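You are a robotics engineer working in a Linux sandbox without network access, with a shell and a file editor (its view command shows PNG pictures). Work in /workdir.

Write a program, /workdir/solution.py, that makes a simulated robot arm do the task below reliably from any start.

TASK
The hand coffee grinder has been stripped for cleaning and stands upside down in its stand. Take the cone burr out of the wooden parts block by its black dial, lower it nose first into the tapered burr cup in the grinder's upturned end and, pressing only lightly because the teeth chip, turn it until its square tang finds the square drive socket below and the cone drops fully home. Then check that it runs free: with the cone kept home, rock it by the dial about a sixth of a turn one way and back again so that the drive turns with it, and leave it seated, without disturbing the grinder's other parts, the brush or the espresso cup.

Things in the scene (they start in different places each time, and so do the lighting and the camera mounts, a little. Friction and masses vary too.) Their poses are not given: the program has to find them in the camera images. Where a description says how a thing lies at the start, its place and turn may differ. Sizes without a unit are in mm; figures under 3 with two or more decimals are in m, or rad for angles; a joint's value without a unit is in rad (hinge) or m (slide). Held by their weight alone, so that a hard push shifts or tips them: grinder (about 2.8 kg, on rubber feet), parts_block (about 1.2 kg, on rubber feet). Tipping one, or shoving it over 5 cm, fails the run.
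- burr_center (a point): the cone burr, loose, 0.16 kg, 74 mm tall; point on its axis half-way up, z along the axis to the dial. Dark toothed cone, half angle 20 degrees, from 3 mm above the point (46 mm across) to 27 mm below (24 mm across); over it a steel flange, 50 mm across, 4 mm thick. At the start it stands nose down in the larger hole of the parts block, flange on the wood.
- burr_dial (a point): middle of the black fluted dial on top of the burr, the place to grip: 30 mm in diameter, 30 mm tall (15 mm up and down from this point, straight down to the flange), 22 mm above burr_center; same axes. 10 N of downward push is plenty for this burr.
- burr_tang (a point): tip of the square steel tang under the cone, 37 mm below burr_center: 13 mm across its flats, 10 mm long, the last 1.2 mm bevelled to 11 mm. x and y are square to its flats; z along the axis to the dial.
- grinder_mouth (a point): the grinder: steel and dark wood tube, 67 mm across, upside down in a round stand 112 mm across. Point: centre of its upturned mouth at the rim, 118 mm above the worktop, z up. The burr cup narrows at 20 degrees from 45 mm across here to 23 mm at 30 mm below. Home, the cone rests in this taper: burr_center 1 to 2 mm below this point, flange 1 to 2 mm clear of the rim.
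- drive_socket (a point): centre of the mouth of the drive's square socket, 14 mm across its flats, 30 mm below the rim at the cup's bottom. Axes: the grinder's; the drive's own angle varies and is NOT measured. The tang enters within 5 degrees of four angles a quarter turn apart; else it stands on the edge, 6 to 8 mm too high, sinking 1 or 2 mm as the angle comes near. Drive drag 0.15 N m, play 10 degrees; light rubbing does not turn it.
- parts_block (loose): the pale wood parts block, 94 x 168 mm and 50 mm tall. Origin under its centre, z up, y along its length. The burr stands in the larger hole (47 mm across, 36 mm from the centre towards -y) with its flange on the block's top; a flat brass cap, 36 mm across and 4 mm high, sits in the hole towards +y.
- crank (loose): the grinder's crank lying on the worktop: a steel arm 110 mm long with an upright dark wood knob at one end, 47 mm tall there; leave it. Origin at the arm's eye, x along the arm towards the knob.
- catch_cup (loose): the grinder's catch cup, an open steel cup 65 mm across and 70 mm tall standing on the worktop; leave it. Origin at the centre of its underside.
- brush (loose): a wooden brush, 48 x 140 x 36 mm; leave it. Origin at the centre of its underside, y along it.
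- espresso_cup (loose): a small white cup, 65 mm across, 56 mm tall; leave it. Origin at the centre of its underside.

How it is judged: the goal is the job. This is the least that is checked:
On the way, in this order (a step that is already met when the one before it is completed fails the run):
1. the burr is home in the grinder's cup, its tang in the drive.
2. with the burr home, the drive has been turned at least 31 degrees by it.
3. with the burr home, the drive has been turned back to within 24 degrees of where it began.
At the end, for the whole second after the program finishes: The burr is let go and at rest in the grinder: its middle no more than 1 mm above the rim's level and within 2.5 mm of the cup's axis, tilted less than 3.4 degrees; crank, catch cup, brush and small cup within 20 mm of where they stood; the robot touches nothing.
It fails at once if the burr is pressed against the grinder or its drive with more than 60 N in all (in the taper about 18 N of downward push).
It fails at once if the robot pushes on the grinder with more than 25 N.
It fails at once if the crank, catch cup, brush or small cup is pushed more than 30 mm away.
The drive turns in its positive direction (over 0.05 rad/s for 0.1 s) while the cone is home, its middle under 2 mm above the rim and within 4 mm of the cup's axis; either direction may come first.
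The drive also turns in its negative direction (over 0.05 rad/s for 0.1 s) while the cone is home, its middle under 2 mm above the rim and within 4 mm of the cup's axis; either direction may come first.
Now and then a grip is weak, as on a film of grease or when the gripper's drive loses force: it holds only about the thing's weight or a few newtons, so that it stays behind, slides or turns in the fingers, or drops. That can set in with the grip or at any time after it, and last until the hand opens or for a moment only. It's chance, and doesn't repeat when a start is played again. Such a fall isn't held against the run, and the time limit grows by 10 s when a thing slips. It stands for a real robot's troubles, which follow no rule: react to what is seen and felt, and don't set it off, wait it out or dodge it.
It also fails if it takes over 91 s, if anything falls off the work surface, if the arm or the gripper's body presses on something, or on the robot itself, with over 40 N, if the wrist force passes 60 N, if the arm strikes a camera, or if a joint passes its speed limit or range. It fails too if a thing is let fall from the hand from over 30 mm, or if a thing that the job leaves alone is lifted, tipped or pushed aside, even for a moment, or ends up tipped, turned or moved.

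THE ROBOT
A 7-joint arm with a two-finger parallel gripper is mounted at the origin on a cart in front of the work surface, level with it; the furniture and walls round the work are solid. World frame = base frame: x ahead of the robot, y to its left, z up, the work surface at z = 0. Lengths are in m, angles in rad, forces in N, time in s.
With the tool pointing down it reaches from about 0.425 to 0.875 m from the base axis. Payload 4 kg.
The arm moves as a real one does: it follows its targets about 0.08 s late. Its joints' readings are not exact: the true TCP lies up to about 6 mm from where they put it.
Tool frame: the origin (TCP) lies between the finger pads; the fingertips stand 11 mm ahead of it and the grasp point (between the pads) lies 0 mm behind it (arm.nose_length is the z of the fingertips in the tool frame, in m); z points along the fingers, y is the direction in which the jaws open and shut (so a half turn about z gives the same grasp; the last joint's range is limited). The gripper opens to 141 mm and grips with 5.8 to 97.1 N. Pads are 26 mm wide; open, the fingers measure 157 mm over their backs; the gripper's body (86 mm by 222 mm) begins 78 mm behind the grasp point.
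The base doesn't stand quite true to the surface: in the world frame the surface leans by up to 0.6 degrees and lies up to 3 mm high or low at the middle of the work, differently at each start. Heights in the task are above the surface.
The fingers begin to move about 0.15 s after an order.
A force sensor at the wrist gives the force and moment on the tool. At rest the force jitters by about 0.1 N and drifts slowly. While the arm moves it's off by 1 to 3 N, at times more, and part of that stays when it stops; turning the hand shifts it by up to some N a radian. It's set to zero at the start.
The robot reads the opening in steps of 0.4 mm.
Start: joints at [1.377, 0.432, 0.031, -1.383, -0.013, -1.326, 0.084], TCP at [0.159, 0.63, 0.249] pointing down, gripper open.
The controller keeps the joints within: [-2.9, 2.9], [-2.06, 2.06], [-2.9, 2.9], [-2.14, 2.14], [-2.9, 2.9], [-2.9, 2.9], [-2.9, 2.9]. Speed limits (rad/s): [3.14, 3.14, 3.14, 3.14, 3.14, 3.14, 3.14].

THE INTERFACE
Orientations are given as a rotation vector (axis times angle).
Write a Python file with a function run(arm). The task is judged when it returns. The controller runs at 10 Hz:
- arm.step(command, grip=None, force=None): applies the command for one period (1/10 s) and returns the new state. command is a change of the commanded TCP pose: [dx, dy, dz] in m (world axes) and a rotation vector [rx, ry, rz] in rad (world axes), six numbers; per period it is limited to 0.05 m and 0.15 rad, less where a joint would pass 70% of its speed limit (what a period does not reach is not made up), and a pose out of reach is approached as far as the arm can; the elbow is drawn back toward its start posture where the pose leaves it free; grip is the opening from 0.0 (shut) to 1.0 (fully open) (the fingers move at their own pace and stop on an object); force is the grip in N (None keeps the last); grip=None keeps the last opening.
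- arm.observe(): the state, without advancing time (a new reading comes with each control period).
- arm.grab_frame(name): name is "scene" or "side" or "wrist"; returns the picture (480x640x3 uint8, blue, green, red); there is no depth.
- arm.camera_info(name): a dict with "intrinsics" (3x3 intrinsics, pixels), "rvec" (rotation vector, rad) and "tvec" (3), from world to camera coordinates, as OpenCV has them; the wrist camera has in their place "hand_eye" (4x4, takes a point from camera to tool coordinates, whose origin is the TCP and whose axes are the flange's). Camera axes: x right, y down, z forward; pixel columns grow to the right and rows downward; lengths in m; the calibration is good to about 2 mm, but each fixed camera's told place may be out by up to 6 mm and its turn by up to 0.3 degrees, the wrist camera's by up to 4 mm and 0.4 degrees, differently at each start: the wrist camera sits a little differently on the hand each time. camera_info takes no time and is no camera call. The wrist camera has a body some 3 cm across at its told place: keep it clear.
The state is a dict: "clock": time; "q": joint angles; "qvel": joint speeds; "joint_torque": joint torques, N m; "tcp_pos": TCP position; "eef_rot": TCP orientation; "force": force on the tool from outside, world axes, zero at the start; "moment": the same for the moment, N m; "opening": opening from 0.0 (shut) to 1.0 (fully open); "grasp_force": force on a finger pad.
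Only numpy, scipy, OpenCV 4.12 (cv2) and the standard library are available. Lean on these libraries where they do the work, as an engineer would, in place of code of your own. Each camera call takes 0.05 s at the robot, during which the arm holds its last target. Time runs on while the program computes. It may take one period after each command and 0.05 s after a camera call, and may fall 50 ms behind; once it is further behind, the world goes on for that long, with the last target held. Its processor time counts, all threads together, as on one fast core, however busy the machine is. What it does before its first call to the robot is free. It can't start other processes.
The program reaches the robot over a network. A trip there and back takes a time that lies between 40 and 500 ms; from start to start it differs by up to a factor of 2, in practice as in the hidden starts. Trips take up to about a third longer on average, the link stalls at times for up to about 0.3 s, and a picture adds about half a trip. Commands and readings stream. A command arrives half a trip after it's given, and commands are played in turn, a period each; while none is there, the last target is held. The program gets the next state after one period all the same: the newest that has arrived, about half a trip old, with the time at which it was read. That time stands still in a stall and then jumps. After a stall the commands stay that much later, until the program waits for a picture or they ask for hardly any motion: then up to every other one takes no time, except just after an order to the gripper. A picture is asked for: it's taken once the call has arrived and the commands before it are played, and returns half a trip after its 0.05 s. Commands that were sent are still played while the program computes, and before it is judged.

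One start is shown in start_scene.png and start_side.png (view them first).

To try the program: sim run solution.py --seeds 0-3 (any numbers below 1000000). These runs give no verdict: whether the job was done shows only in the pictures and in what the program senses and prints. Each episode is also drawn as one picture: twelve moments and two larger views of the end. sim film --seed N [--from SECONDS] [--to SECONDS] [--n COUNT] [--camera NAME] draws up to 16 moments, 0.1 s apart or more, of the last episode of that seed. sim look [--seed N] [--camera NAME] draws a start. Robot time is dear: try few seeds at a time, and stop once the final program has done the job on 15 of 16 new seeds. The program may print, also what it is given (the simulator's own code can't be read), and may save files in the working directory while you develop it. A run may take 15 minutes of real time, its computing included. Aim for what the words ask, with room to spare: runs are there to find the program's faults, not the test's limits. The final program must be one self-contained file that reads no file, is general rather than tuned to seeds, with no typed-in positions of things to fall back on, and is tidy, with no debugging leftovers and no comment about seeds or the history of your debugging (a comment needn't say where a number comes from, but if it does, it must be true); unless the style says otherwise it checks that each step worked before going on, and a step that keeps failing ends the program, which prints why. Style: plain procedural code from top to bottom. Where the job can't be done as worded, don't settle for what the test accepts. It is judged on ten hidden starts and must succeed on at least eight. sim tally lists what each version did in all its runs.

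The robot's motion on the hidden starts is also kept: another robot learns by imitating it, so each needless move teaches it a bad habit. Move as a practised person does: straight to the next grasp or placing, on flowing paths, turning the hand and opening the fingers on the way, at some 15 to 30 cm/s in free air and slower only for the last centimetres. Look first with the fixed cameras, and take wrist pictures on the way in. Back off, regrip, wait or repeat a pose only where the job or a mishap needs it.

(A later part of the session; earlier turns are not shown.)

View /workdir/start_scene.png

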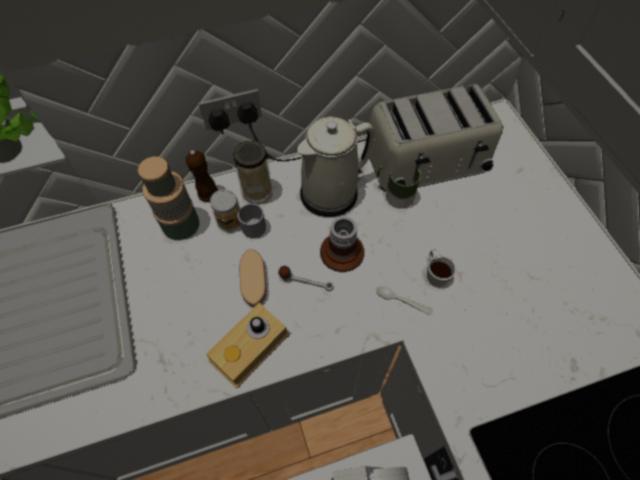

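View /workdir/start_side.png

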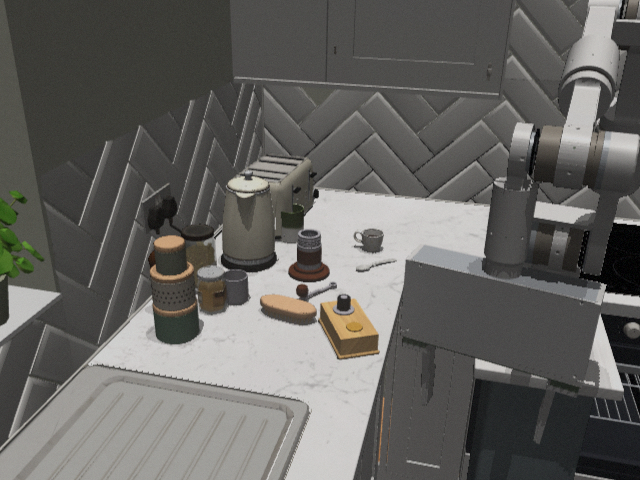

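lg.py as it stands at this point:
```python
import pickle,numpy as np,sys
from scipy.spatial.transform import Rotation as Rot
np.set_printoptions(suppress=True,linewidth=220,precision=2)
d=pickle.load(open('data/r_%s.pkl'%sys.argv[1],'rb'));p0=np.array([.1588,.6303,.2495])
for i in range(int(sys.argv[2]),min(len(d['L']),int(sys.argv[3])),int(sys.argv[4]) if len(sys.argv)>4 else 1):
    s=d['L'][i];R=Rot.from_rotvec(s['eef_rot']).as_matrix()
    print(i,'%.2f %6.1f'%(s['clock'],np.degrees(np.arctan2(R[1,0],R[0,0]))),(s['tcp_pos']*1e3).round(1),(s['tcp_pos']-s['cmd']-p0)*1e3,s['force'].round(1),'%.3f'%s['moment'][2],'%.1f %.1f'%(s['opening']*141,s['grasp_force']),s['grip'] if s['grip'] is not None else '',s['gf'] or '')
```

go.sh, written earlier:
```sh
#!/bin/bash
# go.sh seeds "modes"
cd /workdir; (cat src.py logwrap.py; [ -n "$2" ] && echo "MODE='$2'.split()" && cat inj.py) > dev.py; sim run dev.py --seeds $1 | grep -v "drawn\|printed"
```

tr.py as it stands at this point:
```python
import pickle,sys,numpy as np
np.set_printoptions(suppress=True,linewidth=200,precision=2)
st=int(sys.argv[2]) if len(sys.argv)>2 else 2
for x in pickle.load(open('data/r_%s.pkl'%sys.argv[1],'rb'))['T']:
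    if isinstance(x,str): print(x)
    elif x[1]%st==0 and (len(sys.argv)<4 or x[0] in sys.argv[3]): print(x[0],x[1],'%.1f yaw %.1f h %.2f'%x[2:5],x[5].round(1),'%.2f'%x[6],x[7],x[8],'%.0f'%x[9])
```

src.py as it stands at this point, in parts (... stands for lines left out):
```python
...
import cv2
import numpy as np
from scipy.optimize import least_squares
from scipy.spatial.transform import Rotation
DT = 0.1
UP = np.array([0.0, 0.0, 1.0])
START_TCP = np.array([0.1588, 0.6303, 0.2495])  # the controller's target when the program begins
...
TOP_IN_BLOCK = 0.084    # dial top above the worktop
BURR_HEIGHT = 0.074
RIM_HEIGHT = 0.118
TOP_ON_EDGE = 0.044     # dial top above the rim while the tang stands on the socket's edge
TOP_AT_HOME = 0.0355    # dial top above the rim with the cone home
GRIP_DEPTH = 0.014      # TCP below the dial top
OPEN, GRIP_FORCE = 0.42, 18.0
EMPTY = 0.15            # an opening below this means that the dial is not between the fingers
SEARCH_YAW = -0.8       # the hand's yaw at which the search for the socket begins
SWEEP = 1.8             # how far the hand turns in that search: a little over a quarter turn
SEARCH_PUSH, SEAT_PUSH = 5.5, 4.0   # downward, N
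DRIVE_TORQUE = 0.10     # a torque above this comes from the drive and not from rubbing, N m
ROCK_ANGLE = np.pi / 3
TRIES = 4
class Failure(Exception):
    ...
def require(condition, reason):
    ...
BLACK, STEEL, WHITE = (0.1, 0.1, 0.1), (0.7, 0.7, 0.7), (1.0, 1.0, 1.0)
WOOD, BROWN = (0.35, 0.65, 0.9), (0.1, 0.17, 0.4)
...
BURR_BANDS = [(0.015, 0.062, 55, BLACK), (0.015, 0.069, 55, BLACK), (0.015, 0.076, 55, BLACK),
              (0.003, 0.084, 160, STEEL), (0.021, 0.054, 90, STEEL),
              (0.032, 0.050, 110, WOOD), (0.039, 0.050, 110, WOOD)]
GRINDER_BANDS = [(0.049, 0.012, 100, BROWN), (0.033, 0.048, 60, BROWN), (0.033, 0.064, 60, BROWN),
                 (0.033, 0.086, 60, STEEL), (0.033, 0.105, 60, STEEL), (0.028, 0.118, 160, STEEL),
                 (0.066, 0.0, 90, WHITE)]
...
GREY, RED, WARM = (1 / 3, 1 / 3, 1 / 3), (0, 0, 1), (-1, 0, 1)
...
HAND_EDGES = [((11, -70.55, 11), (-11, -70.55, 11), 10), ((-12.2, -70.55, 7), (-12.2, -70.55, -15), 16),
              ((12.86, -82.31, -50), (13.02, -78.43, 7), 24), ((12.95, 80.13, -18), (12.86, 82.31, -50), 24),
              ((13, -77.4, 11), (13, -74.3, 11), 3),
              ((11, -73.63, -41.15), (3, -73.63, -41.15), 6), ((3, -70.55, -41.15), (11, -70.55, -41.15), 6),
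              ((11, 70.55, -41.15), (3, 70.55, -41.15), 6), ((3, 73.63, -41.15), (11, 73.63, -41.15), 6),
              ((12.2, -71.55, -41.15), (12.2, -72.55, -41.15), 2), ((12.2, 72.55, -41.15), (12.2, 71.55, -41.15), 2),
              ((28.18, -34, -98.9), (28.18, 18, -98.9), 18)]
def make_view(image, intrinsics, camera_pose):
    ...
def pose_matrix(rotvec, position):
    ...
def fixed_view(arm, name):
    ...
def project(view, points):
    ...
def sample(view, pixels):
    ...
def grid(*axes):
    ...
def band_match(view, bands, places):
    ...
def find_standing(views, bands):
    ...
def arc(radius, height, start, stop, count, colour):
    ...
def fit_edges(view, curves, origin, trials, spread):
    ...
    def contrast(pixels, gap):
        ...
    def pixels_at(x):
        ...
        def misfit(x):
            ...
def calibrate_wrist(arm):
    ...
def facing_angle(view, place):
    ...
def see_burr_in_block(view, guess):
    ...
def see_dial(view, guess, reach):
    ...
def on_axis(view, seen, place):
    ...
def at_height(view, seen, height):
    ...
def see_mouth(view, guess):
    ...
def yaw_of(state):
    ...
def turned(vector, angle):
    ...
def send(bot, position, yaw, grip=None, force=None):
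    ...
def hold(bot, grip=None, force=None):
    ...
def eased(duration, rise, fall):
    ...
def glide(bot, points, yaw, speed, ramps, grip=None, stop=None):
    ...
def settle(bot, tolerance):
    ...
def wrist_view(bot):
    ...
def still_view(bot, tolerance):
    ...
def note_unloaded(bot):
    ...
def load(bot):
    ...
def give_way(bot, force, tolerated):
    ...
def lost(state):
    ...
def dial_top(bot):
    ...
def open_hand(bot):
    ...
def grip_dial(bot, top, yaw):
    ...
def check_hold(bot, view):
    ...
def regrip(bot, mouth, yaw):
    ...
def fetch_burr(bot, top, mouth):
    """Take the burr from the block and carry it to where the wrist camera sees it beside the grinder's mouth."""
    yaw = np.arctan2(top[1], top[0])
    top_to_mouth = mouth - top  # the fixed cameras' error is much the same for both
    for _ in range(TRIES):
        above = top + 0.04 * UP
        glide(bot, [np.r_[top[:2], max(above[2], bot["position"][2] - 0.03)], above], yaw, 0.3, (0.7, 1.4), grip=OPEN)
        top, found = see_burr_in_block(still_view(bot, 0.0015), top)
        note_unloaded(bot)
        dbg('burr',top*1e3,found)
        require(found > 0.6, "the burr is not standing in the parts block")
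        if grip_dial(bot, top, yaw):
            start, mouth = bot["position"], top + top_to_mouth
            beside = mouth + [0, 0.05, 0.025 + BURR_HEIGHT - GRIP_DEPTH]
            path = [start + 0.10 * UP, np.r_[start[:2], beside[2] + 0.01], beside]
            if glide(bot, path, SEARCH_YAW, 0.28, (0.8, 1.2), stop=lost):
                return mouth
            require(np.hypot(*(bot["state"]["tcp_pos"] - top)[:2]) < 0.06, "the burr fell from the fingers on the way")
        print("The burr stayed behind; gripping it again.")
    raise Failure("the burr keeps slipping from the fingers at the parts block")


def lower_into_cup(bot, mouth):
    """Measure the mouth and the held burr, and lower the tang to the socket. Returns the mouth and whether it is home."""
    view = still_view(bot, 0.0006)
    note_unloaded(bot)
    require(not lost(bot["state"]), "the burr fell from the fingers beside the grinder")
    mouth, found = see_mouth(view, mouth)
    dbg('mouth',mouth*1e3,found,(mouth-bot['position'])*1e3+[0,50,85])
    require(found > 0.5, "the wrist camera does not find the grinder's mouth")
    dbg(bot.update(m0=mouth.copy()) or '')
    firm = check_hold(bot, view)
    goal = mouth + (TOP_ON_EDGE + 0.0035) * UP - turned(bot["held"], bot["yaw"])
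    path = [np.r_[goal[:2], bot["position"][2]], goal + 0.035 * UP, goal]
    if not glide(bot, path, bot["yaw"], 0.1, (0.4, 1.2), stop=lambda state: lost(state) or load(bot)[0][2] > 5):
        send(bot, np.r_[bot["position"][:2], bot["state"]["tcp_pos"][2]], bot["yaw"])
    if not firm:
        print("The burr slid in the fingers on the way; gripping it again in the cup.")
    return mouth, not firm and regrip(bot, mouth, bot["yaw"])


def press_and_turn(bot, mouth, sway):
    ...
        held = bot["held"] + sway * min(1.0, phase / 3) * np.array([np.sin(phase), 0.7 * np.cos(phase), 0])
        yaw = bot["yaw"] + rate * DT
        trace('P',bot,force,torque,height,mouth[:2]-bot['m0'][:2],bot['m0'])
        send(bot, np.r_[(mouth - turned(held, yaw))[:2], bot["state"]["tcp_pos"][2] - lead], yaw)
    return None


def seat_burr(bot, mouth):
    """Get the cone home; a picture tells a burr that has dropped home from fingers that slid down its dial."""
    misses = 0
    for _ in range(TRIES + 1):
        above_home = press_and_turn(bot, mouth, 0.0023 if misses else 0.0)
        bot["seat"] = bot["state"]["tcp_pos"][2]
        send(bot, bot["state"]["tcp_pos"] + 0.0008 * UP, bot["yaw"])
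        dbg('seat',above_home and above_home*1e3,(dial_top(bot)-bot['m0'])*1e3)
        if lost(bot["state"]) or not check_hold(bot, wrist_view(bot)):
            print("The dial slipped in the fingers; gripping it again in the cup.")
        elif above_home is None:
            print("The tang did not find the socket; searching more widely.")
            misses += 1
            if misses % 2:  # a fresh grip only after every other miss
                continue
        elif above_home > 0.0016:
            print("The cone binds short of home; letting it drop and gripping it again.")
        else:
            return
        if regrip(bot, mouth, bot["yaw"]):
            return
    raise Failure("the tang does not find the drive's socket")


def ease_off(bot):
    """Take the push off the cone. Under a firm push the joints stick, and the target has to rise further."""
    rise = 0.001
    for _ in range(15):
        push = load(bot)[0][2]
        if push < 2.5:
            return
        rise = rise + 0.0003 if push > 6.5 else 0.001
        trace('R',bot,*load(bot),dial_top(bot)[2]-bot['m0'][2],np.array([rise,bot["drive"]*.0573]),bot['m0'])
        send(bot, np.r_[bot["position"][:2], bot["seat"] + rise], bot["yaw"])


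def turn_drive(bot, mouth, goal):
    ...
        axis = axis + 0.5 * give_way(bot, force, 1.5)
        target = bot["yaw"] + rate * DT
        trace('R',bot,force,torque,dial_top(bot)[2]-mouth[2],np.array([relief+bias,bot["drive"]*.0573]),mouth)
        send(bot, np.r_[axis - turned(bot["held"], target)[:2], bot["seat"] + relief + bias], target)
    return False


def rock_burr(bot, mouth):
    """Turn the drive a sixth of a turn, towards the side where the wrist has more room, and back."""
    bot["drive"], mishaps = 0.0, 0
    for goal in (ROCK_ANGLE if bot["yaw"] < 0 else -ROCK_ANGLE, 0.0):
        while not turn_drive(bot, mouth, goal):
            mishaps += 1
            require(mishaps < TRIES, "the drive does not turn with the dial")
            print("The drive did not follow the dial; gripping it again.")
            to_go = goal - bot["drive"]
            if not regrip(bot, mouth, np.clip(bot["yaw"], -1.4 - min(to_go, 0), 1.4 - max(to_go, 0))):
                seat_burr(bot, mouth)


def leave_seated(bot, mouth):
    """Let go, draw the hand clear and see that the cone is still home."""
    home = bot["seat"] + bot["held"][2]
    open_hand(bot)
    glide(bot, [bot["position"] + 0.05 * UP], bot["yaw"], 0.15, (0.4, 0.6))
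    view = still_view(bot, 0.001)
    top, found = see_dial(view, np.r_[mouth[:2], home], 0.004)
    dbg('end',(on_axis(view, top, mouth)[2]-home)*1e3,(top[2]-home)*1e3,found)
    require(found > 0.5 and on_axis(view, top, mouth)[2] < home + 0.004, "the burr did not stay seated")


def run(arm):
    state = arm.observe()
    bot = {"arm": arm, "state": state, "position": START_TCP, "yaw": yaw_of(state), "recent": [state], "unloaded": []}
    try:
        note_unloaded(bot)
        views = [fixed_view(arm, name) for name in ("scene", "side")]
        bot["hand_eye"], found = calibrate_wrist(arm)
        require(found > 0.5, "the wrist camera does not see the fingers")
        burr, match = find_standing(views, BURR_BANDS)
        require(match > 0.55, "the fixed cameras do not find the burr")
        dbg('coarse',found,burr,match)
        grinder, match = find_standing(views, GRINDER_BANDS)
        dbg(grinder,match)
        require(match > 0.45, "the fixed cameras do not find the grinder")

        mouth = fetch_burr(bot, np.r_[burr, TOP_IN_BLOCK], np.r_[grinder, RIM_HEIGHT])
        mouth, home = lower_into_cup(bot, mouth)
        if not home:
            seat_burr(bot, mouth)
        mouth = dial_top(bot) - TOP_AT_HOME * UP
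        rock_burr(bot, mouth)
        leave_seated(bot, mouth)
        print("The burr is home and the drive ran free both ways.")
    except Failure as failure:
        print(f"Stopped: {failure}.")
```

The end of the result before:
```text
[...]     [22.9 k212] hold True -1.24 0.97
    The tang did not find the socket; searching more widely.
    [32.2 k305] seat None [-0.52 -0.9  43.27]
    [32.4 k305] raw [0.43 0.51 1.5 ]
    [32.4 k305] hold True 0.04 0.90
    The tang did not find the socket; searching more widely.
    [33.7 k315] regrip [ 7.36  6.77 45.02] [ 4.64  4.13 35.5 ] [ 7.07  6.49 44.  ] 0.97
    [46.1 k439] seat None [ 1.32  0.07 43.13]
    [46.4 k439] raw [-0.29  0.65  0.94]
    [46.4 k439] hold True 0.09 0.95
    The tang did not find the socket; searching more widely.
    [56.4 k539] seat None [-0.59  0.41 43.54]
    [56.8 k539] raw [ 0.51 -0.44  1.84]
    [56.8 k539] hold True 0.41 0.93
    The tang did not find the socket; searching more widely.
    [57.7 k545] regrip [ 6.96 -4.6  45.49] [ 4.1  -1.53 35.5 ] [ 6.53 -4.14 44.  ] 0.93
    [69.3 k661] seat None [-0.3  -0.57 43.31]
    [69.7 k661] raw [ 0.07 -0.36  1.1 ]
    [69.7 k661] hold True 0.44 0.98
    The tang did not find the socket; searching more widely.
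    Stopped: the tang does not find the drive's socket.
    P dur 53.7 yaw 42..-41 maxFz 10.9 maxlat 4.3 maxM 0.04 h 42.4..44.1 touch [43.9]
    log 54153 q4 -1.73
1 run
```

```bash
cd /workdir && cp data/r_54153.pkl data/r_s25.pkl && cat > a6.py <<'E'
exec(open('an.py').read())
import sys
def see_lean(view, top):
    front = facing_angle(view, top)
    foot=arc(0.0141, -0.030, front + 1.1, front - 1.1, 40, GREY)
    a=np.arange(-0.005,0.0051,0.0005)
    s,f=fit_edges(view,[foot],top,grid(a,a,[0]),np.array([.01,.01,1e-5]))
    return s[:2]*74/30,f
for t in sys.argv[1:]:
  d,W,he=loadlog('data/r_%s.pkl'%t)
  for i,f in enumerate(W[2:]):
    v=toolview(f,he);op=f['st']['opening']
    top,fo=see_dial(v,np.array([0,0,.014]),0.014)
    R=Rotation.from_rotvec(f['st']['eef_rot']).as_matrix();yaw=np.degrees(np.arctan2(R[1,0],R[0,0]))
    t2=at_height(v,top,0.014) if op<.25 else top
    l,f2=see_lean(v,t2)
    print(t,i+2,'op %.2f yaw %.0f'%(op,yaw),top*1e3,t2*1e3,'tang-top',l*1e3,'tang',(t2[:2]+l)*1e3,'%.2f'%f2)
E
python a6.py s25 s20 94970 64260 71186;  python - <<'E'
import pickle,cv2,numpy as np
d=pickle.load(open('/workdir/data/r_s25.pkl','rb'))
F=[f['im'] for f in d['F'] if f['name']=='wrist'][2:11]
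F=[cv2.resize(np.clip(f[200:350,240:420]*1.5,0,255).astype('uint8'),None,fx=3.5,fy=3.5,interpolation=cv2.INTER_CUBIC) for f in F]
cv2.imwrite('/workdir/o.png',np.vstack([np.hstack(F[i:i+3]) for i in (0,3,6)]))
E
```

View /workdir/o.png

```text
s25 2 op 0.21 yaw -46 [-1.53  0.12  7.81] [ 1.3   0.24 14.  ] tang-top [-2.66 -0.43] tang [-1.36 -0.19] 0.93
s25 3 op 0.42 yaw -46 [ 9.82  0.07 10.74] [ 9.82  0.07 10.74] tang-top [-10.82  -0.36] tang [-1.   -0.29] 0.85
s25 4 op 0.21 yaw -62 [ 0.63 -0.24 12.99] [ 1.09 -0.21 14.  ] tang-top [-2.8   1.04] tang [-1.71  0.83] 0.85
s25 5 op 0.21 yaw 42 [ 1.18 -0.17 14.19] [ 1.09 -0.17 14.  ] tang-top [-2.66  1.72] tang [-1.57  1.54] 0.82
s25 6 op 0.42 yaw 42 [11.26  0.55 13.7 ] [11.26  0.55 13.7 ] tang-top [-11.43   1.08] tang [-0.17  1.63] 0.90
s25 7 op 0.21 yaw 56 [-0.03  0.2  15.26] [-0.62  0.18 14.  ] tang-top [-2.6  -0.15] tang [-3.21  0.03] 0.85
s25 8 op 0.21 yaw -48 [ 0.09  0.28 16.04] [-0.86  0.24 14.  ] tang-top [-1.45 -0.78] tang [-2.31 -0.54] 0.88
s25 9 op 0.42 yaw -48 [ 8.29  2.32 15.43] [ 8.29  2.32 15.43] tang-top [-8.76 -2.73] tang [-0.48 -0.41] 0.97
s25 10 op 0.21 yaw -47 [ 0.32  0.   14.21] [ 0.22  0.   14.  ] tang-top [-1.89  0.25] tang [-1.67  0.25] 0.85
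s20 2 op 0.21 yaw -46 [-1.99 -0.04  6.24] [ 1.43  0.23 14.  ] tang-top [-1.41  0.35] tang [0.02 0.57] 0.60
s20 3 op 0.42 yaw -46 [-1.7  12.99  1.13] [-1.7  12.99  1.13] tang-top [ 0.16 -8.03] tang [-1.54  4.96] 0.75
s20 4 op 0.21 yaw 58 [-1.78  0.29 11.69] [-0.73  0.37 14.  ] tang-top [-0.97 -1.04] tang [-1.7  -0.67] 0.88
s20 5 op 0.21 yaw -46 [-0.5   0.24 14.91] [-0.92  0.2  14.  ] tang-top [ 0.3  -0.67] tang [-0.61 -0.47] 0.90
s20 6 op 0.21 yaw 59 [-1.32  0.   12.89] [-0.81  0.04 14.  ] tang-top [-1.84  0.17] tang [-2.65  0.21] 0.93
s20 7 op 0.21 yaw -23 [-0.05  0.07 16.27] [-1.08 -0.01 14.  ] tang-top [ 0.62 -0.09] tang [-0.46 -0.1 ] 0.85
s20 8 op 0.42 yaw 54 [-2.58 -1.15  9.32] [-2.58 -1.15  9.32] tang-top [3.36 0.45] tang [ 0.77 -0.7 ] 0.78
s20 9 op 0.21 yaw 37 [-2.97 -0.09  8.16] [-0.33  0.12 14.  ] tang-top [ 1.77 -0.09] tang [1.44 0.03] 0.95
s20 10 op 0.42 yaw 37 [-1.81 -0.05  9.69] [-1.81 -0.05  9.69] tang-top [ 3.27 -0.06] tang [ 1.46 -0.11] 0.60
s20 11 op 0.21 yaw 37 [-3.34 -0.07  6.96] [-0.16  0.17 14.  ] tang-top [ 1.9  -0.16] tang [1.73 0.01] 0.90
s20 12 op 0.42 yaw 37 [-1.89 -0.24  9.37] [-1.89 -0.24  9.37] tang-top [ 3.32 -0.01] tang [ 1.42 -0.25] 0.62
s20 13 op 0.21 yaw 37 [-3.34 -0.09  6.72] [-0.06  0.17 14.  ] tang-top [ 1.72 -0.08] tang [1.66 0.08] 0.95
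s20 14 op 0.42 yaw 37 [-1.68 -0.19  9.42] [-1.68 -0.19  9.42] tang-top [3.06 0.24] tang [1.38 0.05] 0.75
s20 15 op 0.21 yaw 37 [-3.63 -0.09  6.62] [-0.3   0.16 14.  ] tang-top [1.38 0.01] tang [1.08 0.17] 0.88
s20 16 op 0.42 yaw 37 [-2.12 -0.51  9.29] [-2.12 -0.51  9.29] tang-top [3.22 0.37] tang [ 1.11 -0.15] 0.78
s20 17 op 0.21 yaw 37 [-3.64 -0.09  6.56] [-0.28  0.17 14.  ] tang-top [ 1.65 -0.08] tang [1.37 0.09] 0.95
s20 18 op 0.42 yaw 37 [-1.88 -0.16  9.44] [-1.88 -0.16  9.44] tang-top [3.26 0.32] tang [1.38 0.16] 0.80
94970 2 op 0.21 yaw -46 [-0.61 -0.17 13.03] [-0.18 -0.13 14.  ] tang-top [0.4  0.37] tang [0.21 0.24] 0.93
94970 3 op 0.21 yaw -31 [-0.44 -0.14 13.34] [-0.16 -0.11 14.  ] tang-top [0.02 0.52] tang [-0.14  0.4 ] 0.90
94970 4 op 0.42 yaw -33 [ -0.86  -0.25 -38.93] [ -0.86  -0.25 -38.93] tang-top [0.63 0.37] tang [-0.22  0.11] 0.95
64260 2 op 0.21 yaw -46 [ 0.19  0.03 14.74] [-0.15  0.01 14.  ] tang-top [-0.13 -0.04] tang [-0.28 -0.02] 0.93
64260 3 op 0.21 yaw 19 [ 0.24  0.11 14.84] [-0.15  0.08 14.  ] tang-top [-0.23 -0.04] tang [-0.37  0.05] 0.93
64260 4 op 0.42 yaw 31 [ -0.    -0.21 -36.78] [ -0.    -0.21 -36.78] tang-top [-0.1  0.4] tang [-0.1   0.18] 0.97
71186 2 op 0.21 yaw -46 [ 0.58 -0.13 16.3 ] [-0.46 -0.19 14.  ] tang-top [1.14 0.61] tang [0.67 0.42] 0.88
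71186 3 op 0.21 yaw -43 [ 0.73 -0.08 16.39] [-0.35 -0.14 14.  ] tang-top [0.57 0.63] tang [0.21 0.49] 0.88
71186 4 op 0.42 yaw -51 [  0.24  -0.22 -34.87] [  0.24  -0.22 -34.87] tang-top [-0.    0.51] tang [0.24 0.29] 0.97
```

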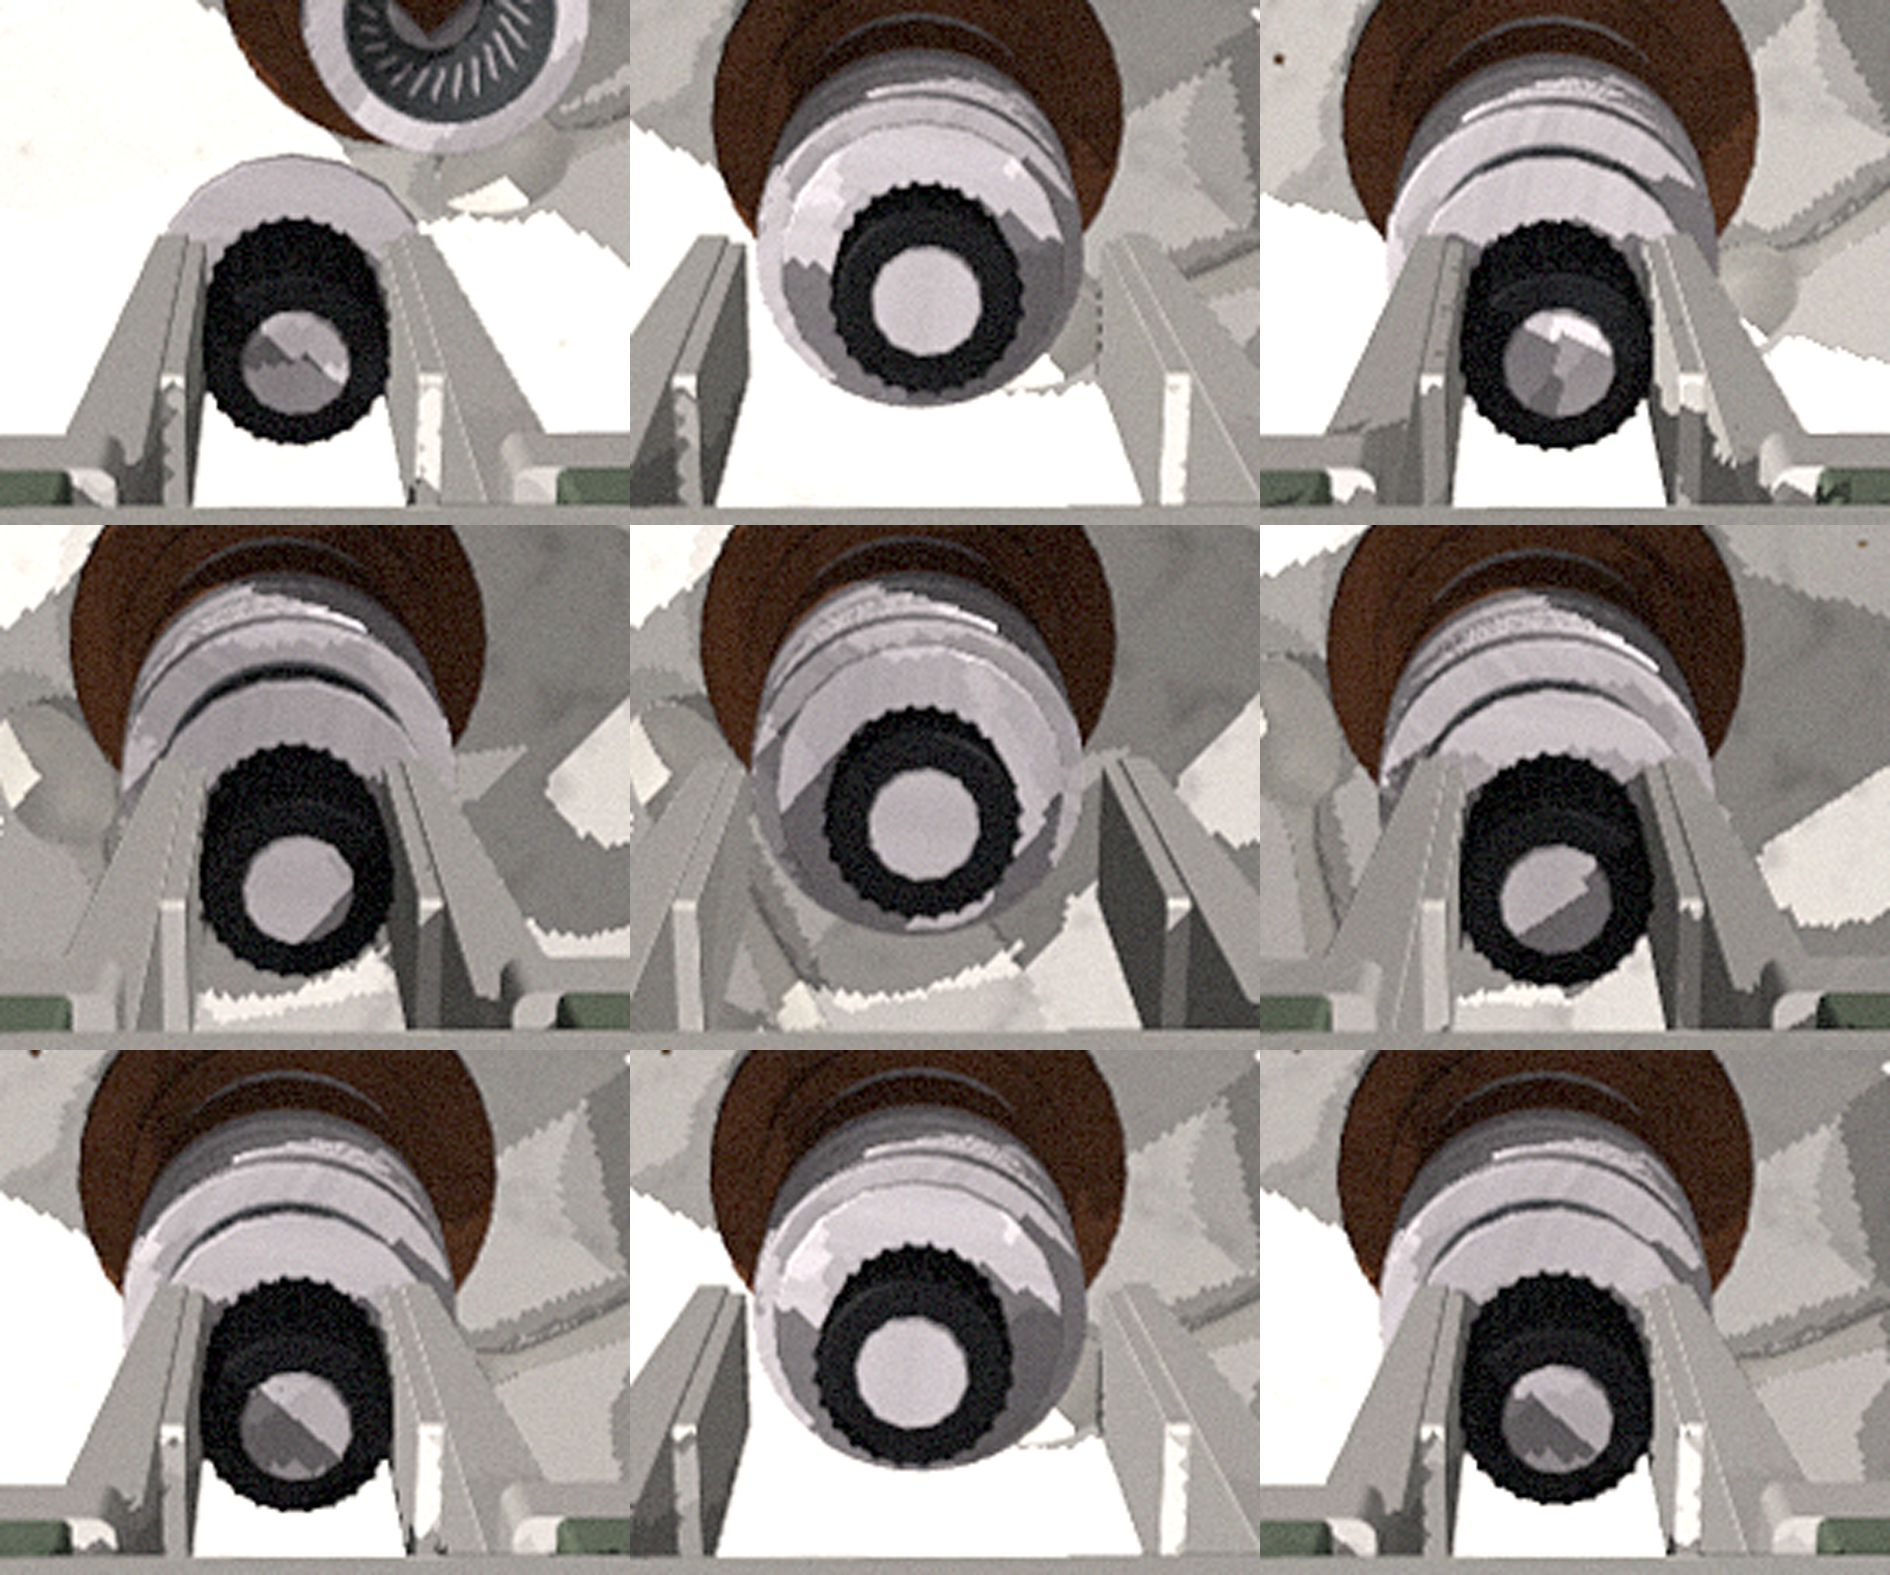

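```bash
cd /workdir && python - <<'E'
s=open('src.py').read()
def rep(a,b):
    global s
    assert s.count(a)==1,a
    s=s.replace(a,b)
def between(a,b,new):
    global s
    i=s.index(a);j=s.index(b);s=s[:i]+new+s[j:]
between('def seat_burr','def ease_off','''def seat_burr(bot, mouth):
    """True once the cone is home; a picture tells a burr that has dropped from fingers that slid down its dial."""
    for sway in (0.0, 0.0023):
        above_home = press_and_turn(bot, mouth, sway)
        bot["seat"] = bot["state"]["tcp_pos"][2]
        send(bot, bot["state"]["tcp_pos"] + 0.0008 * UP, bot["yaw"])
        dbg('seat',above_home and above_home*1e3,(dial_top(bot)-bot['m0'])*1e3)
        if lost(bot["state"]) or not check_hold(bot, wrist_view(bot)):
            print("The dial slipped in the fingers; gripping it again in the cup.")
            return regrip(bot, mouth, bot["yaw"])
        if above_home is None:
            print("The tang did not find the socket in a whole sweep.")
        elif above_home < 0.0016:
            return True
        else:
            print("The cone binds short of home; letting it drop and gripping it again.")
            return regrip(bot, mouth, bot["yaw"])
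    return False


def put_back(bot, top):
    """Return the burr to its hole in the parts block, which stands it square again."""
    goal = top + (0.008 - GRIP_DEPTH) * UP
    over_cup, over_block = (np.r_[place[:2], bot["position"][2] + 0.065] for place in (bot["position"], goal))
    path = [over_cup, over_cup, over_block, over_block, goal]
    carried = glide(bot, path, np.arctan2(top[1], top[0]), 0.28, (1.0, 1.6), stop=lost)
    require(carried, "the burr fell from the fingers on the way back to the parts block")
    settle(bot, 0.002)
    open_hand(bot)


''')
between('def rock_burr','def leave_seated','''def rock_burr(bot, mouth):
    """Turn the drive a sixth of a turn, to the side where the wrist has more room, and back. False if it unseats."""
    mouth[:] = dial_top(bot) - TOP_AT_HOME * UP
    mishaps = 0
    for goal in (ROCK_ANGLE if bot["yaw"] < 0 else -ROCK_ANGLE, 0.0):
        while not turn_drive(bot, mouth, goal):
            mishaps += 1
            require(mishaps < TRIES, "the drive does not turn with the dial")
            print("The drive did not follow the dial; gripping it again.")
            to_go = goal - bot["drive"]
            if not regrip(bot, mouth, np.clip(bot["yaw"], -1.4 - min(to_go, 0), 1.4 - max(to_go, 0))):
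                return False
    return True


''')
rep('''    """Take the burr from the block and carry it to where the wrist camera sees it beside the grinder's mouth."""''',
'''    """Take the burr from the block and carry it to just beside the grinder's mouth. Returns both places, refined."""''')
rep("                return mouth\n","                return top, mouth\n")
rep('''    """Measure the mouth and the held burr, and lower the tang to the socket. Returns the mouth and whether it is home."""''',
'''    """Measure the mouth, and lower the tang to just over the socket. Returns the mouth and whether the grip held."""''')
rep('''    if not firm:
        print("The burr slid in the fingers on the way; gripping it again in the cup.")
    return mouth, not firm and regrip(bot, mouth, bot["yaw"])
''','''    return mouth, firm
''')
rep('''"recent": [state], "unloaded": []}''','''
           "recent": [state], "unloaded": [], "drive": 0.0}''')
s=s.replace('"yaw": yaw_of(state), \n','"yaw": yaw_of(state),\n')
between("        mouth = fetch_burr","    except Failure",'''        top, mouth = np.r_[burr, TOP_IN_BLOCK], np.r_[grinder, RIM_HEIGHT]
        for attempt in range(1, TRIES):
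            top, mouth = fetch_burr(bot, top, mouth)
            mouth, firm = lower_into_cup(bot, mouth)
            if firm:
                home = seat_burr(bot, mouth)
            else:
                print("The burr slid in the fingers on the way; gripping it again in the cup.")
                home = regrip(bot, mouth, bot["yaw"])
            if home and rock_burr(bot, mouth):
                break
            print("The burr is not home and may be askew in the fingers; standing it in the parts block again.")
            put_back(bot, top)
            require(attempt < TRIES - 1, "the tang does not find the drive's socket")
        leave_seated(bot, mouth)
        print("The burr is home and the drive ran free both ways.")
''')
open('src.py','w').write(s)
E
./go.sh 25 "high"; sim film --seed 25 --from 11 --to 26 --n 16 --camera side
```

```text
seed 25: ran (47.78 s, 0.2 s of it while the program computed)
  peaks (forces smoothed over 0.04 s; joint_speed as a share of its limit): {'wrist_N': 11.01, 'joint_speed': 0.28}
    [0.7 k0] coarse 0.93 [0.58 0.11] 0.93
    [0.8 k0] [ 0.56 -0.2 ] 0.79
    [4.6 k36] burr [576.06 108.13  79.72] 1.00
    [4.6 k36] INJECT high
    [9.5 k82] mouth [ 561.27 -198.05  112.97] 1.00 [ 0.21 -1.18 -0.75]
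    [9.5 k82] 
    [9.5 k82] raw [-1.64  1.85 -8.1 ]
    [9.5 k82] hold False -2.72 1.00
    The burr slid in the fingers on the way; gripping it again in the cup.
    [12.4 k109] regrip [ 5.46 -6.23 45.38] [ 2.56 -3.51 35.5 ] [ 5.05 -5.85 44.  ] 0.98
    The burr is not home and may be askew in the fingers; standing it in the parts block again.
    [20.5 k188] burr [575.71 109.34  79.2 ] 0.97
    [25.5 k235] mouth [ 561.28 -197.99  112.85] 1.00 [ 0.36 -1.16  0.4 ]
    [25.5 k235] 
    [25.5 k235] raw [-0.11 -0.13  0.45]
    [25.5 k235] hold True 0.42 0.95
    [36.5 k345] seat 0.95 [ 0.21  0.53 36.53]
    [36.8 k345] raw [0.42 0.02 0.78]
    [36.8 k345] hold True -0.12 1.00
    [46.4 k438] end -0.81 -0.56 1.00
    The burr is home and the drive ran free both ways.
    P dur 9.1 yaw -46..2 maxFz 9.7 maxlat 3.1 maxM 0.03 h 36.6..48.2 touch [44.3]
    R dur 7.5 yaw 2..6 maxFz 9.6 maxlat 2.2 maxM 0.28 h 35.5..36.7 touch [35.5]
    rock load est 50 drive -58..0 end -5
    log 54153 q4 -1.77
1 run
picture: /workdir/pics/part_0_25.png
```

View /workdir/pics/part_0_25.png

```bash
cd /workdir && python lg.py 54153 128 190 2; python tr.py 54153 1 R | tail -82 | cut -c1-100
```

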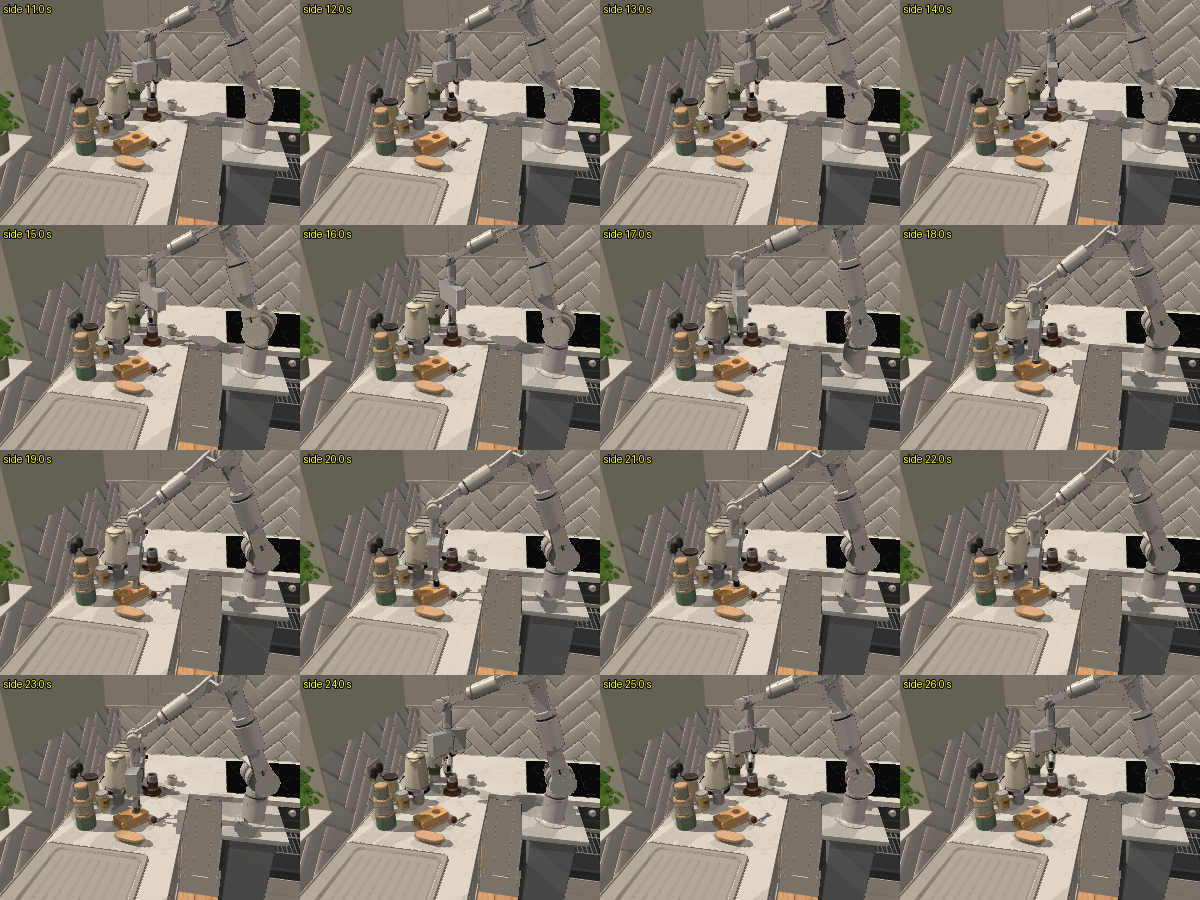

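```text
128 14.40   34.0 [ 560.3 -197.9  143.5] [-0.94  0.11  0.41] [0.1 0.4 0.8] -0.001 59.1 0.0  
130 14.61   39.2 [ 560.3 -197.9  143.2] [-0.93  0.11  0.2 ] [-0.8  0.3  0.4] -0.005 59.1 0.0  
132 14.81   40.7 [ 560.5 -198.1  143.2] [-0.78 -0.04  0.28] [-0.4  0.7 -0.3] 0.004 59.1 0.0 0.0 18.0
134 15.01   40.7 [ 559.4 -197.9  143.3] [-1.82  0.19  0.32] [-0.5  0.9  0.3] -0.000 57.5 0.0 0.0 18.0
136 15.21   40.6 [ 561.1 -198.2  144. ] [-0.19 -0.11  1.04] [-0.3  0.3  0.7] 0.004 32.1 0.1 0.0 18.0
138 15.41   40.6 [ 561.4 -198.2  143.8] [ 0.14 -0.11  0.81] [-0.7  0.8  3.6] 0.013 30.1 17.6 0.0 18.0
140 15.60   40.6 [ 561.6 -198.1  143.6] [ 0.36 -0.07 -1.06] [-1.4  0.7  5.1] 0.009 30.1 17.7  
142 15.80   40.4 [ 561.4 -198.   144.1] [  0.11  -0.23 -12.45] [-0.6  0.1 -1.5] -0.000 30.1 17.6  
144 16.00   39.6 [ 560.1 -197.1  153. ] [ -1.71 -10.13 -28.92] [-1.4 -0.7 -2.6] -0.000 30.1 17.6  
146 16.20   37.3 [ 561.9 -188.3  180.2] [ -1.92 -42.92 -16.98] [-0.3 -0.5 -0.4] -0.002 30.1 17.6  
148 16.39   34.1 [ 565.2 -150.9  197.9] [ -1.31 -60.21  -4.07] [-1.7  0.5 -0.4] -0.001 30.1 17.6  
150 16.61   30.3 [570.8 -87.5 204.1] [  1.58 -53.52   2.84] [ 0.3  0.6 -1.6] -0.001 30.1 17.6  
152 16.81   26.1 [571.5 -29.5 203.1] [ -0.43 -51.12   8.05] [-1.6  0.7  0.1] -0.005 30.1 17.6  
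154 17.00   22.3 [574.1  24.5 200. ] [ -0.19 -46.24  20.61] [-0.8  1.8 -0.1] 0.002 30.1 17.6  
156 17.20   18.7 [576.3  74.  184.8] [  0.67 -26.23  36.95] [-0.4  2.5  0.2] 0.002 30.1 17.6  
158 17.40   15.8 [577.8 106.5 153.7] [ 1.78 -0.66 38.84] [-1.3  2.5 -1.9] -0.005 30.1 17.6  
160 17.60   13.4 [577.9 112.9 120.6] [ 1.86  4.84 28.64] [-0.8  0.3 -1.7] -0.004 30.1 17.6  
162 17.80   11.8 [577.1 110.7  94.9] [ 1.01  2.57 15.58] [-0.1  0.2 -1.8] 0.000 30.1 17.6  
164 18.01   10.7 [576.4 108.4  79.9] [0.37 0.28 5.53] [-0.5  1.1 -1.3] -0.000 30.1 17.6  
166 18.21   10.3 [576.4 107.4  74.7] [ 0.31 -0.76  0.97] [ 0.1  0.8 -1.5] 0.002 30.1 17.6  
168 18.41   10.2 [576.1 107.4  73.7] [ 0.02 -0.68  0.02] [-0.4  0.3 -1.2] -0.003 30.1 17.6  
170 18.61   10.3 [575.4 107.8  73.4] [-0.61 -0.3  -0.35] [-0.5  0.4 -1.3] -0.004 30.1 17.6 0.42 
172 18.80   10.4 [575.1 107.8  73.2] [-1.   -0.33 -0.48] [-0.2  0.2  0.4] -0.000 42.0 0.0 0.42 
174 19.01   10.4 [575.1 107.9  73.2] [-0.96 -0.24 -0.76] [-0.1  0.7  0.3] 0.000 58.7 0.0 0.42 
176 19.20   10.4 [576.  108.2  73.8] [-0.04  0.02 -6.75] [-0.4  0.2  0.9] 0.000 59.1 0.0 0.42 
178 19.40   10.4 [575.1 107.9  77.8] [ -0.96  -0.22 -20.52] [-1.2  0.6 -1. ] -0.005 59.1 0.0 0.42 
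180 19.61   10.4 [576.2 108.   97.6] [  0.12  -0.16 -13.86] [-1.2  0.6  1.5] -0.005 59.1 0.0 0.42 
182 19.79   10.4 [576.2 108.1 110.7] [ 0.16 -0.   -7.19] [-0.8  1.   0.3] -0.006 59.1 0.0 0.42 
184 20.00   10.4 [576.1 108.1 117.7] [-0.    0.01 -1.96] [-0.2  1.  -0.2] -0.006 59.1 0.0 0.42 
186 20.21   10.4 [576.  108.1 119.5] [-0.08  0.   -0.19] [-0.2  0.4 -0. ] 0.001 59.1 0.0  
188 20.62   10.4 [576.1 108.1 119.9] [0.01 0.   0.61] [-0.1  0.4  0. ] 0.006 59.1 0.0  
[25.5 k235] raw [-0.11 -0.13  0.45]
[25.5 k235] hold True 0.42 0.95
[36.5 k345] seat 0.95 [ 0.21  0.53 36.53]
[36.8 k345] raw [0.42 0.02 0.78]
[36.8 k345] hold True -0.12 1.00
R 345 36.8 yaw 2.1 h 35.50 [0.4 1.5 4.9] 0.01 [0.01 0.  ] [0. 0.] 18
R 346 36.9 yaw 2.1 h 35.52 [0.6 1.3 3.6] 0.02 [0.1 0. ] [-0.   -0.01] 18
R 347 37.0 yaw 2.1 h 35.51 [0.3 1.3 4.4] 0.02 [0.2 0. ] [ 0.01 -0.01] 18
R 348 37.1 yaw 1.7 h 35.47 [0.5 1.2 5.2] 0.09 [0.34 0.  ] [ 0.01 -0.02] 18
R 349 37.2 yaw 0.9 h 35.48 [0.9 2.  4.4] 0.09 [0.4 0. ] [ 0.02 -0.03] 18
R 350 37.3 yaw -0.1 h 35.51 [0.3 1.5 3.7] 0.10 [0.4 0. ] [ 0.02 -0.04] 18
R 351 37.4 yaw -1.1 h 35.54 [0.2 1.2 3.4] 0.12 [ 0.38 -1.01] [ 0.03 -0.05] 18
R 352 37.5 yaw -2.1 h 35.55 [0.3 1.7 2.8] 0.16 [ 0.33 -2.03] [ 0.04 -0.06] 18
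R 353 37.6 yaw -3.0 h 35.57 [0.8 1.5 2.7] 0.22 [ 0.28 -2.97] [ 0.04 -0.06] 18
R 354 37.7 yaw -4.2 h 35.58 [1.1 1.1 2.2] 0.22 [ 0.22 -4.1 ] [ 0.04 -0.08] 18
R 355 37.8 yaw -5.2 h 35.59 [0.9 0.5 1.7] 0.20 [ 0.15 -5.16] [ 0.03 -0.09] 18
R 356 37.9 yaw -6.2 h 35.58 [0.2 0.8 1.4] 0.18 [ 0.1  -6.12] [ 0.03 -0.1 ] 18
R 357 38.0 yaw -7.3 h 35.58 [1.2 0.4 1.1] 0.17 [ 0.05 -7.22] [ 0.02 -0.12] 18
R 358 38.0 yaw -7.3 h 35.58 [1.2 0.4 1.1] 0.17 [ 0.01 -7.22] [ 0.02 -0.12] 18
R 359 38.2 yaw -10.0 h 35.58 [1.1 0.9 0.7] 0.18 [-0.03 -9.94] [ 0.03 -0.14] 18
R 360 38.3 yaw -10.6 h 35.59 [0.6 0.4 1. ] 0.20 [ -0.05 -10.5 ] [ 0.03 -0.15] 18
R 361 38.4 yaw -12.3 h 35.58 [ 1.1 -0.2  1.3] 0.19 [ -0.06 -12.22] [ 0.03 -0.17] 18
R 362 38.5 yaw -14.6 h 35.58 [ 0.8 -0.5  2.3] 0.21 [ -0.03 -14.55] [ 0.04 -0.19] 18
R 363 38.6 yaw -17.0 h 35.59 [ 0.8 -0.3  1.7] 0.23 [ -0.03 -16.98] [ 0.05 -0.21] 18
R 364 38.7 yaw -20.1 h 35.60 [-0.3 -0.1  2. ] 0.22 [ -0.02 -20.04] [ 0.05 -0.24] 18
R 365 38.8 yaw -22.7 h 35.59 [ 0.2 -0.6  1.4] 0.20 [ -0.03 -22.67] [ 0.05 -0.28] 18
R 366 38.9 yaw -25.6 h 35.60 [0.4 0.1 1.8] 0.22 [ -0.03 -25.53] [ 0.05 -0.32] 18
R 367 39.0 yaw -28.7 h 35.61 [ 0.8 -0.4  1.4] 0.22 [ -0.04 -28.63] [ 0.04 -0.35] 18
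R 368 39.1 yaw -31.3 h 35.62 [ 0.5 -0.9  1.8] 0.24 [ -0.03 -31.24] [ 0.04 -0.36] 18
R 369 39.2 yaw -34.2 h 35.63 [ 0.8 -0.2  1.8] 0.24 [ -0.03 -34.1 ] [ 0.04 -0.39] 18
R 370 39.3 yaw -37.0 h 35.63 [ 0.8 -0.2  1.5] 0.23 [ -0.04 -36.98] [ 0.02 -0.42] 18
R 371 39.4 yaw -40.1 h 35.63 [ 0.9 -0.3  1.4] 0.24 [ -0.04 -40.06] [ 0.02 -0.46] 18
R 372 39.5 yaw -42.9 h 35.64 [ 0.7 -0.4  1.4] 0.24 [ -0.05 -42.8 ] [ 0.01 -0.48] 18
R 373 39.6 yaw -45.2 h 35.64 [ 1.6 -0.2  1.4] 0.25 [ -0.05 -45.14] [-0.   -0.49] 18
R 374 39.7 yaw -47.4 h 35.65 [ 0.7 -0.6  1.5] 0.27 [ -0.05 -47.3 ] [-0.01 -0.5 ] 18
R 375 39.8 yaw -49.7 h 35.65 [ 0.4 -0.7  2. ] 0.26 [ -0.04 -49.64] [-0.02 -0.52] 18
R 376 39.9 yaw -51.6 h 35.65 [ 0.9 -0.7  1.9] 0.25 [ -0.03 -51.59] [-0.03 -0.53] 18
R 377 40.0 yaw -53.5 h 35.65 [ 0.7 -0.5  2.3] 0.26 [ -0.01 -53.47] [-0.04 -0.55] 18
R 378 40.1 yaw -54.9 h 35.65 [ 0.2 -0.5  2.5] 0.27 [  0.03 -54.86] [-0.04 -0.55] 18
R 379 40.2 yaw -56.2 h 36.68 [ 0.3 -0.8  2.7] 0.27 [  1.   -56.18] [ 0.19 -0.03] 18
R 380 40.3 yaw -57.3 h 35.64 [ 0.6 -1.2  2.1] 0.27 [  0.69 -56.18] [-0.06 -0.55] 18
R 381 40.4 yaw -58.2 h 35.64 [ 0.5 -0.8  2.6] 0.27 [  0.62 -57.08] [-0.06 -0.57] 18
R 382 40.5 yaw -58.9 h 35.59 [-0.  -0.2  4.8] 0.28 [  0.7  -57.72] [-0.04 -0.56] 18
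R 383 40.6 yaw -59.0 h 35.51 [-0.  -0.5  9.2] 0.19 [  1.3  -57.84] [-0.05 -0.49] 18
R 384 40.7 yaw -58.9 h 35.50 [-0.1 -0.5  9.6] 0.10 [  1.82 -57.84] [-0.04 -0.47] 18
R 385 40.8 yaw -58.5 h 35.51 [-0.1 -0.1  7.5] -0.01 [  1.72 -57.84] [-0.04 -0.45] 18
R 386 40.9 yaw -57.8 h 35.55 [0.1 0.5 4.6] -0.09 [  1.52 -57.84] [-0.03 -0.46] 18
R 387 41.0 yaw -56.9 h 35.60 [-0.1  0.5  2.3] -0.09 [  1.21 -57.84] [-0.06 -0.45] 18
R 388 41.1 yaw -56.1 h 35.70 [-0.1  0.3 -0.3] -0.05 [  0.9  -57.84] [-0.09 -0.47] 18
R 389 41.2 yaw -55.5 h 35.89 [ 0.1 -0.3 -1.2] -0.01 [  0.64 -57.84] [-0.16 -0.49] 18
R 390 41.3 yaw -54.7 h 36.24 [-0.2 -0.5 -0.3] -0.00 [  0.46 -57.84] [-0.22 -0.59] 18
R 391 41.4 yaw -53.7 h 36.41 [ 0.1 -0.   0.2] 0.00 [  0.33 -57.84] [-0.27 -0.63] 18
R 392 41.5 yaw -52.7 h 36.33 [-0.1 -0.2  0.2] -0.00 [  0.23 -57.84] [-0.26 -0.53] 18
R 393 41.6 yaw -51.6 h 36.17 [-0.2 -0.4 -0.1] -0.00 [  0.14 -57.84] [-0.2  -0.46] 18
R 394 41.7 yaw -50.6 h 36.02 [ 0.3 -0.1 -0. ] -0.00 [  0.07 -57.84] [-0.14 -0.49] 18
R 395 41.8 yaw -49.8 h 35.93 [-0.4 -0.1  0.5] -0.00 [  0.03 -57.84] [-0.09 -0.47] 18
R 396 41.9 yaw -49.3 h 35.86 [-0.2  0.3  0.6] -0.02 [  0.   -57.84] [-0.07 -0.46] 18
R 397 42.0 yaw -48.4 h 35.80 [-0.2  0.2  0.9] -0.03 [ -0.01 -57.84] [-0.06 -0.43] 18
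R 398 42.1 yaw -47.3 h 35.75 [0.1 0.1 1. ] -0.03 [ -0.03 -57.84] [-0.06 -0.41] 18
R 399 42.2 yaw -46.0 h 35.71 [-0.   0.9  1.2] -0.05 [ -0.03 -57.84] [-0.07 -0.38] 18
R 400 42.3 yaw -44.2 h 35.67 [0.7 0.1 1.6] -0.10 [ -0.03 -56.07] [-0.07 -0.35] 18
R 401 42.4 yaw -42.2 h 35.65 [-0.  -0.1  2.6] -0.20 [  0.02 -54.01] [-0.06 -0.33] 18
R 402 42.5 yaw -39.5 h 35.64 [ 0.1 -0.7  2.4] -0.19 [  0.05 -51.33] [-0.05 -0.3 ] 18
R 403 42.6 yaw -36.9 h 35.64 [-0.2  0.1  2.2] -0.19 [  0.05 -48.78] [-0.04 -0.28] 18
R 404 42.7 yaw -33.8 h 35.64 [-0.3 -0.1  1.9] -0.19 [  0.04 -45.69] [-0.02 -0.24] 18
R 405 42.8 yaw -31.2 h 35.64 [-0.5  0.1  1.5] -0.18 [  0.02 -43.06] [-0.02 -0.21] 18
R 406 42.9 yaw -28.3 h 35.64 [ 0.2 -0.2  1.5] -0.18 [  0.01 -40.19] [-0.02 -0.2 ] 18
R 407 43.0 yaw -25.5 h 35.63 [-0.4 -0.2  1.6] -0.18 [ -0.   -37.33] [-0.01 -0.17] 18
R 408 43.1 yaw -22.4 h 35.62 [-0.1  0.   2. ] -0.16 [ -0.   -34.22] [-0.   -0.16] 18
R 409 43.2 yaw -19.8 h 35.62 [0.3 0.4 1.7] -0.17 [ -0.01 -31.6 ] [ 0.01 -0.11] 18
R 410 43.3 yaw -16.6 h 35.62 [0.8 0.  1.8] -0.17 [ -0.01 -28.49] [ 0.02 -0.08] 18
R 411 43.4 yaw -14.0 h 35.60 [0.4 1.1 2.1] -0.15 [  0.   -25.86] [ 0.01 -0.06] 18
R 412 43.5 yaw -11.2 h 35.60 [0.4 0.6 2.1] -0.16 [  0.01 -23.  ] [ 0.01 -0.03] 18
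R 413 43.6 yaw -8.1 h 35.60 [0.1 0.4 2.2] -0.15 [  0.02 -19.91] [0.   0.01] 18
R 414 43.7 yaw -5.6 h 35.60 [0.9 0.  1.7] -0.15 [  0.01 -17.43] [0.01 0.05] 18
R 415 43.8 yaw -3.1 h 35.60 [0.4 0.4 2.5] -0.16 [  0.04 -14.91] [0.02 0.07] 18
R 416 43.9 yaw -0.7 h 35.60 [-0.2  0.2  1.7] -0.16 [  0.02 -12.59] [0.01 0.1 ] 18
R 417 44.0 yaw 1.4 h 35.60 [0.4 0.8 1.7] -0.16 [  0.01 -10.48] [-0.01  0.14] 18
R 418 44.1 yaw 3.1 h 35.60 [0.1 0.6 1.3] -0.17 [-0.01 -8.73] [-0.01  0.16] 18
R 419 44.2 yaw 5.0 h 35.60 [-0.1  0.8  1.8] -0.16 [-0.01 -6.87] [-0.01  0.18] 18
R 420 44.3 yaw 6.5 h 35.60 [0.2 0.4 2.5] -0.16 [ 0.02 -5.38] [-0.02  0.19] 18
[46.4 k438] end -0.81 -0.56 1.00
```

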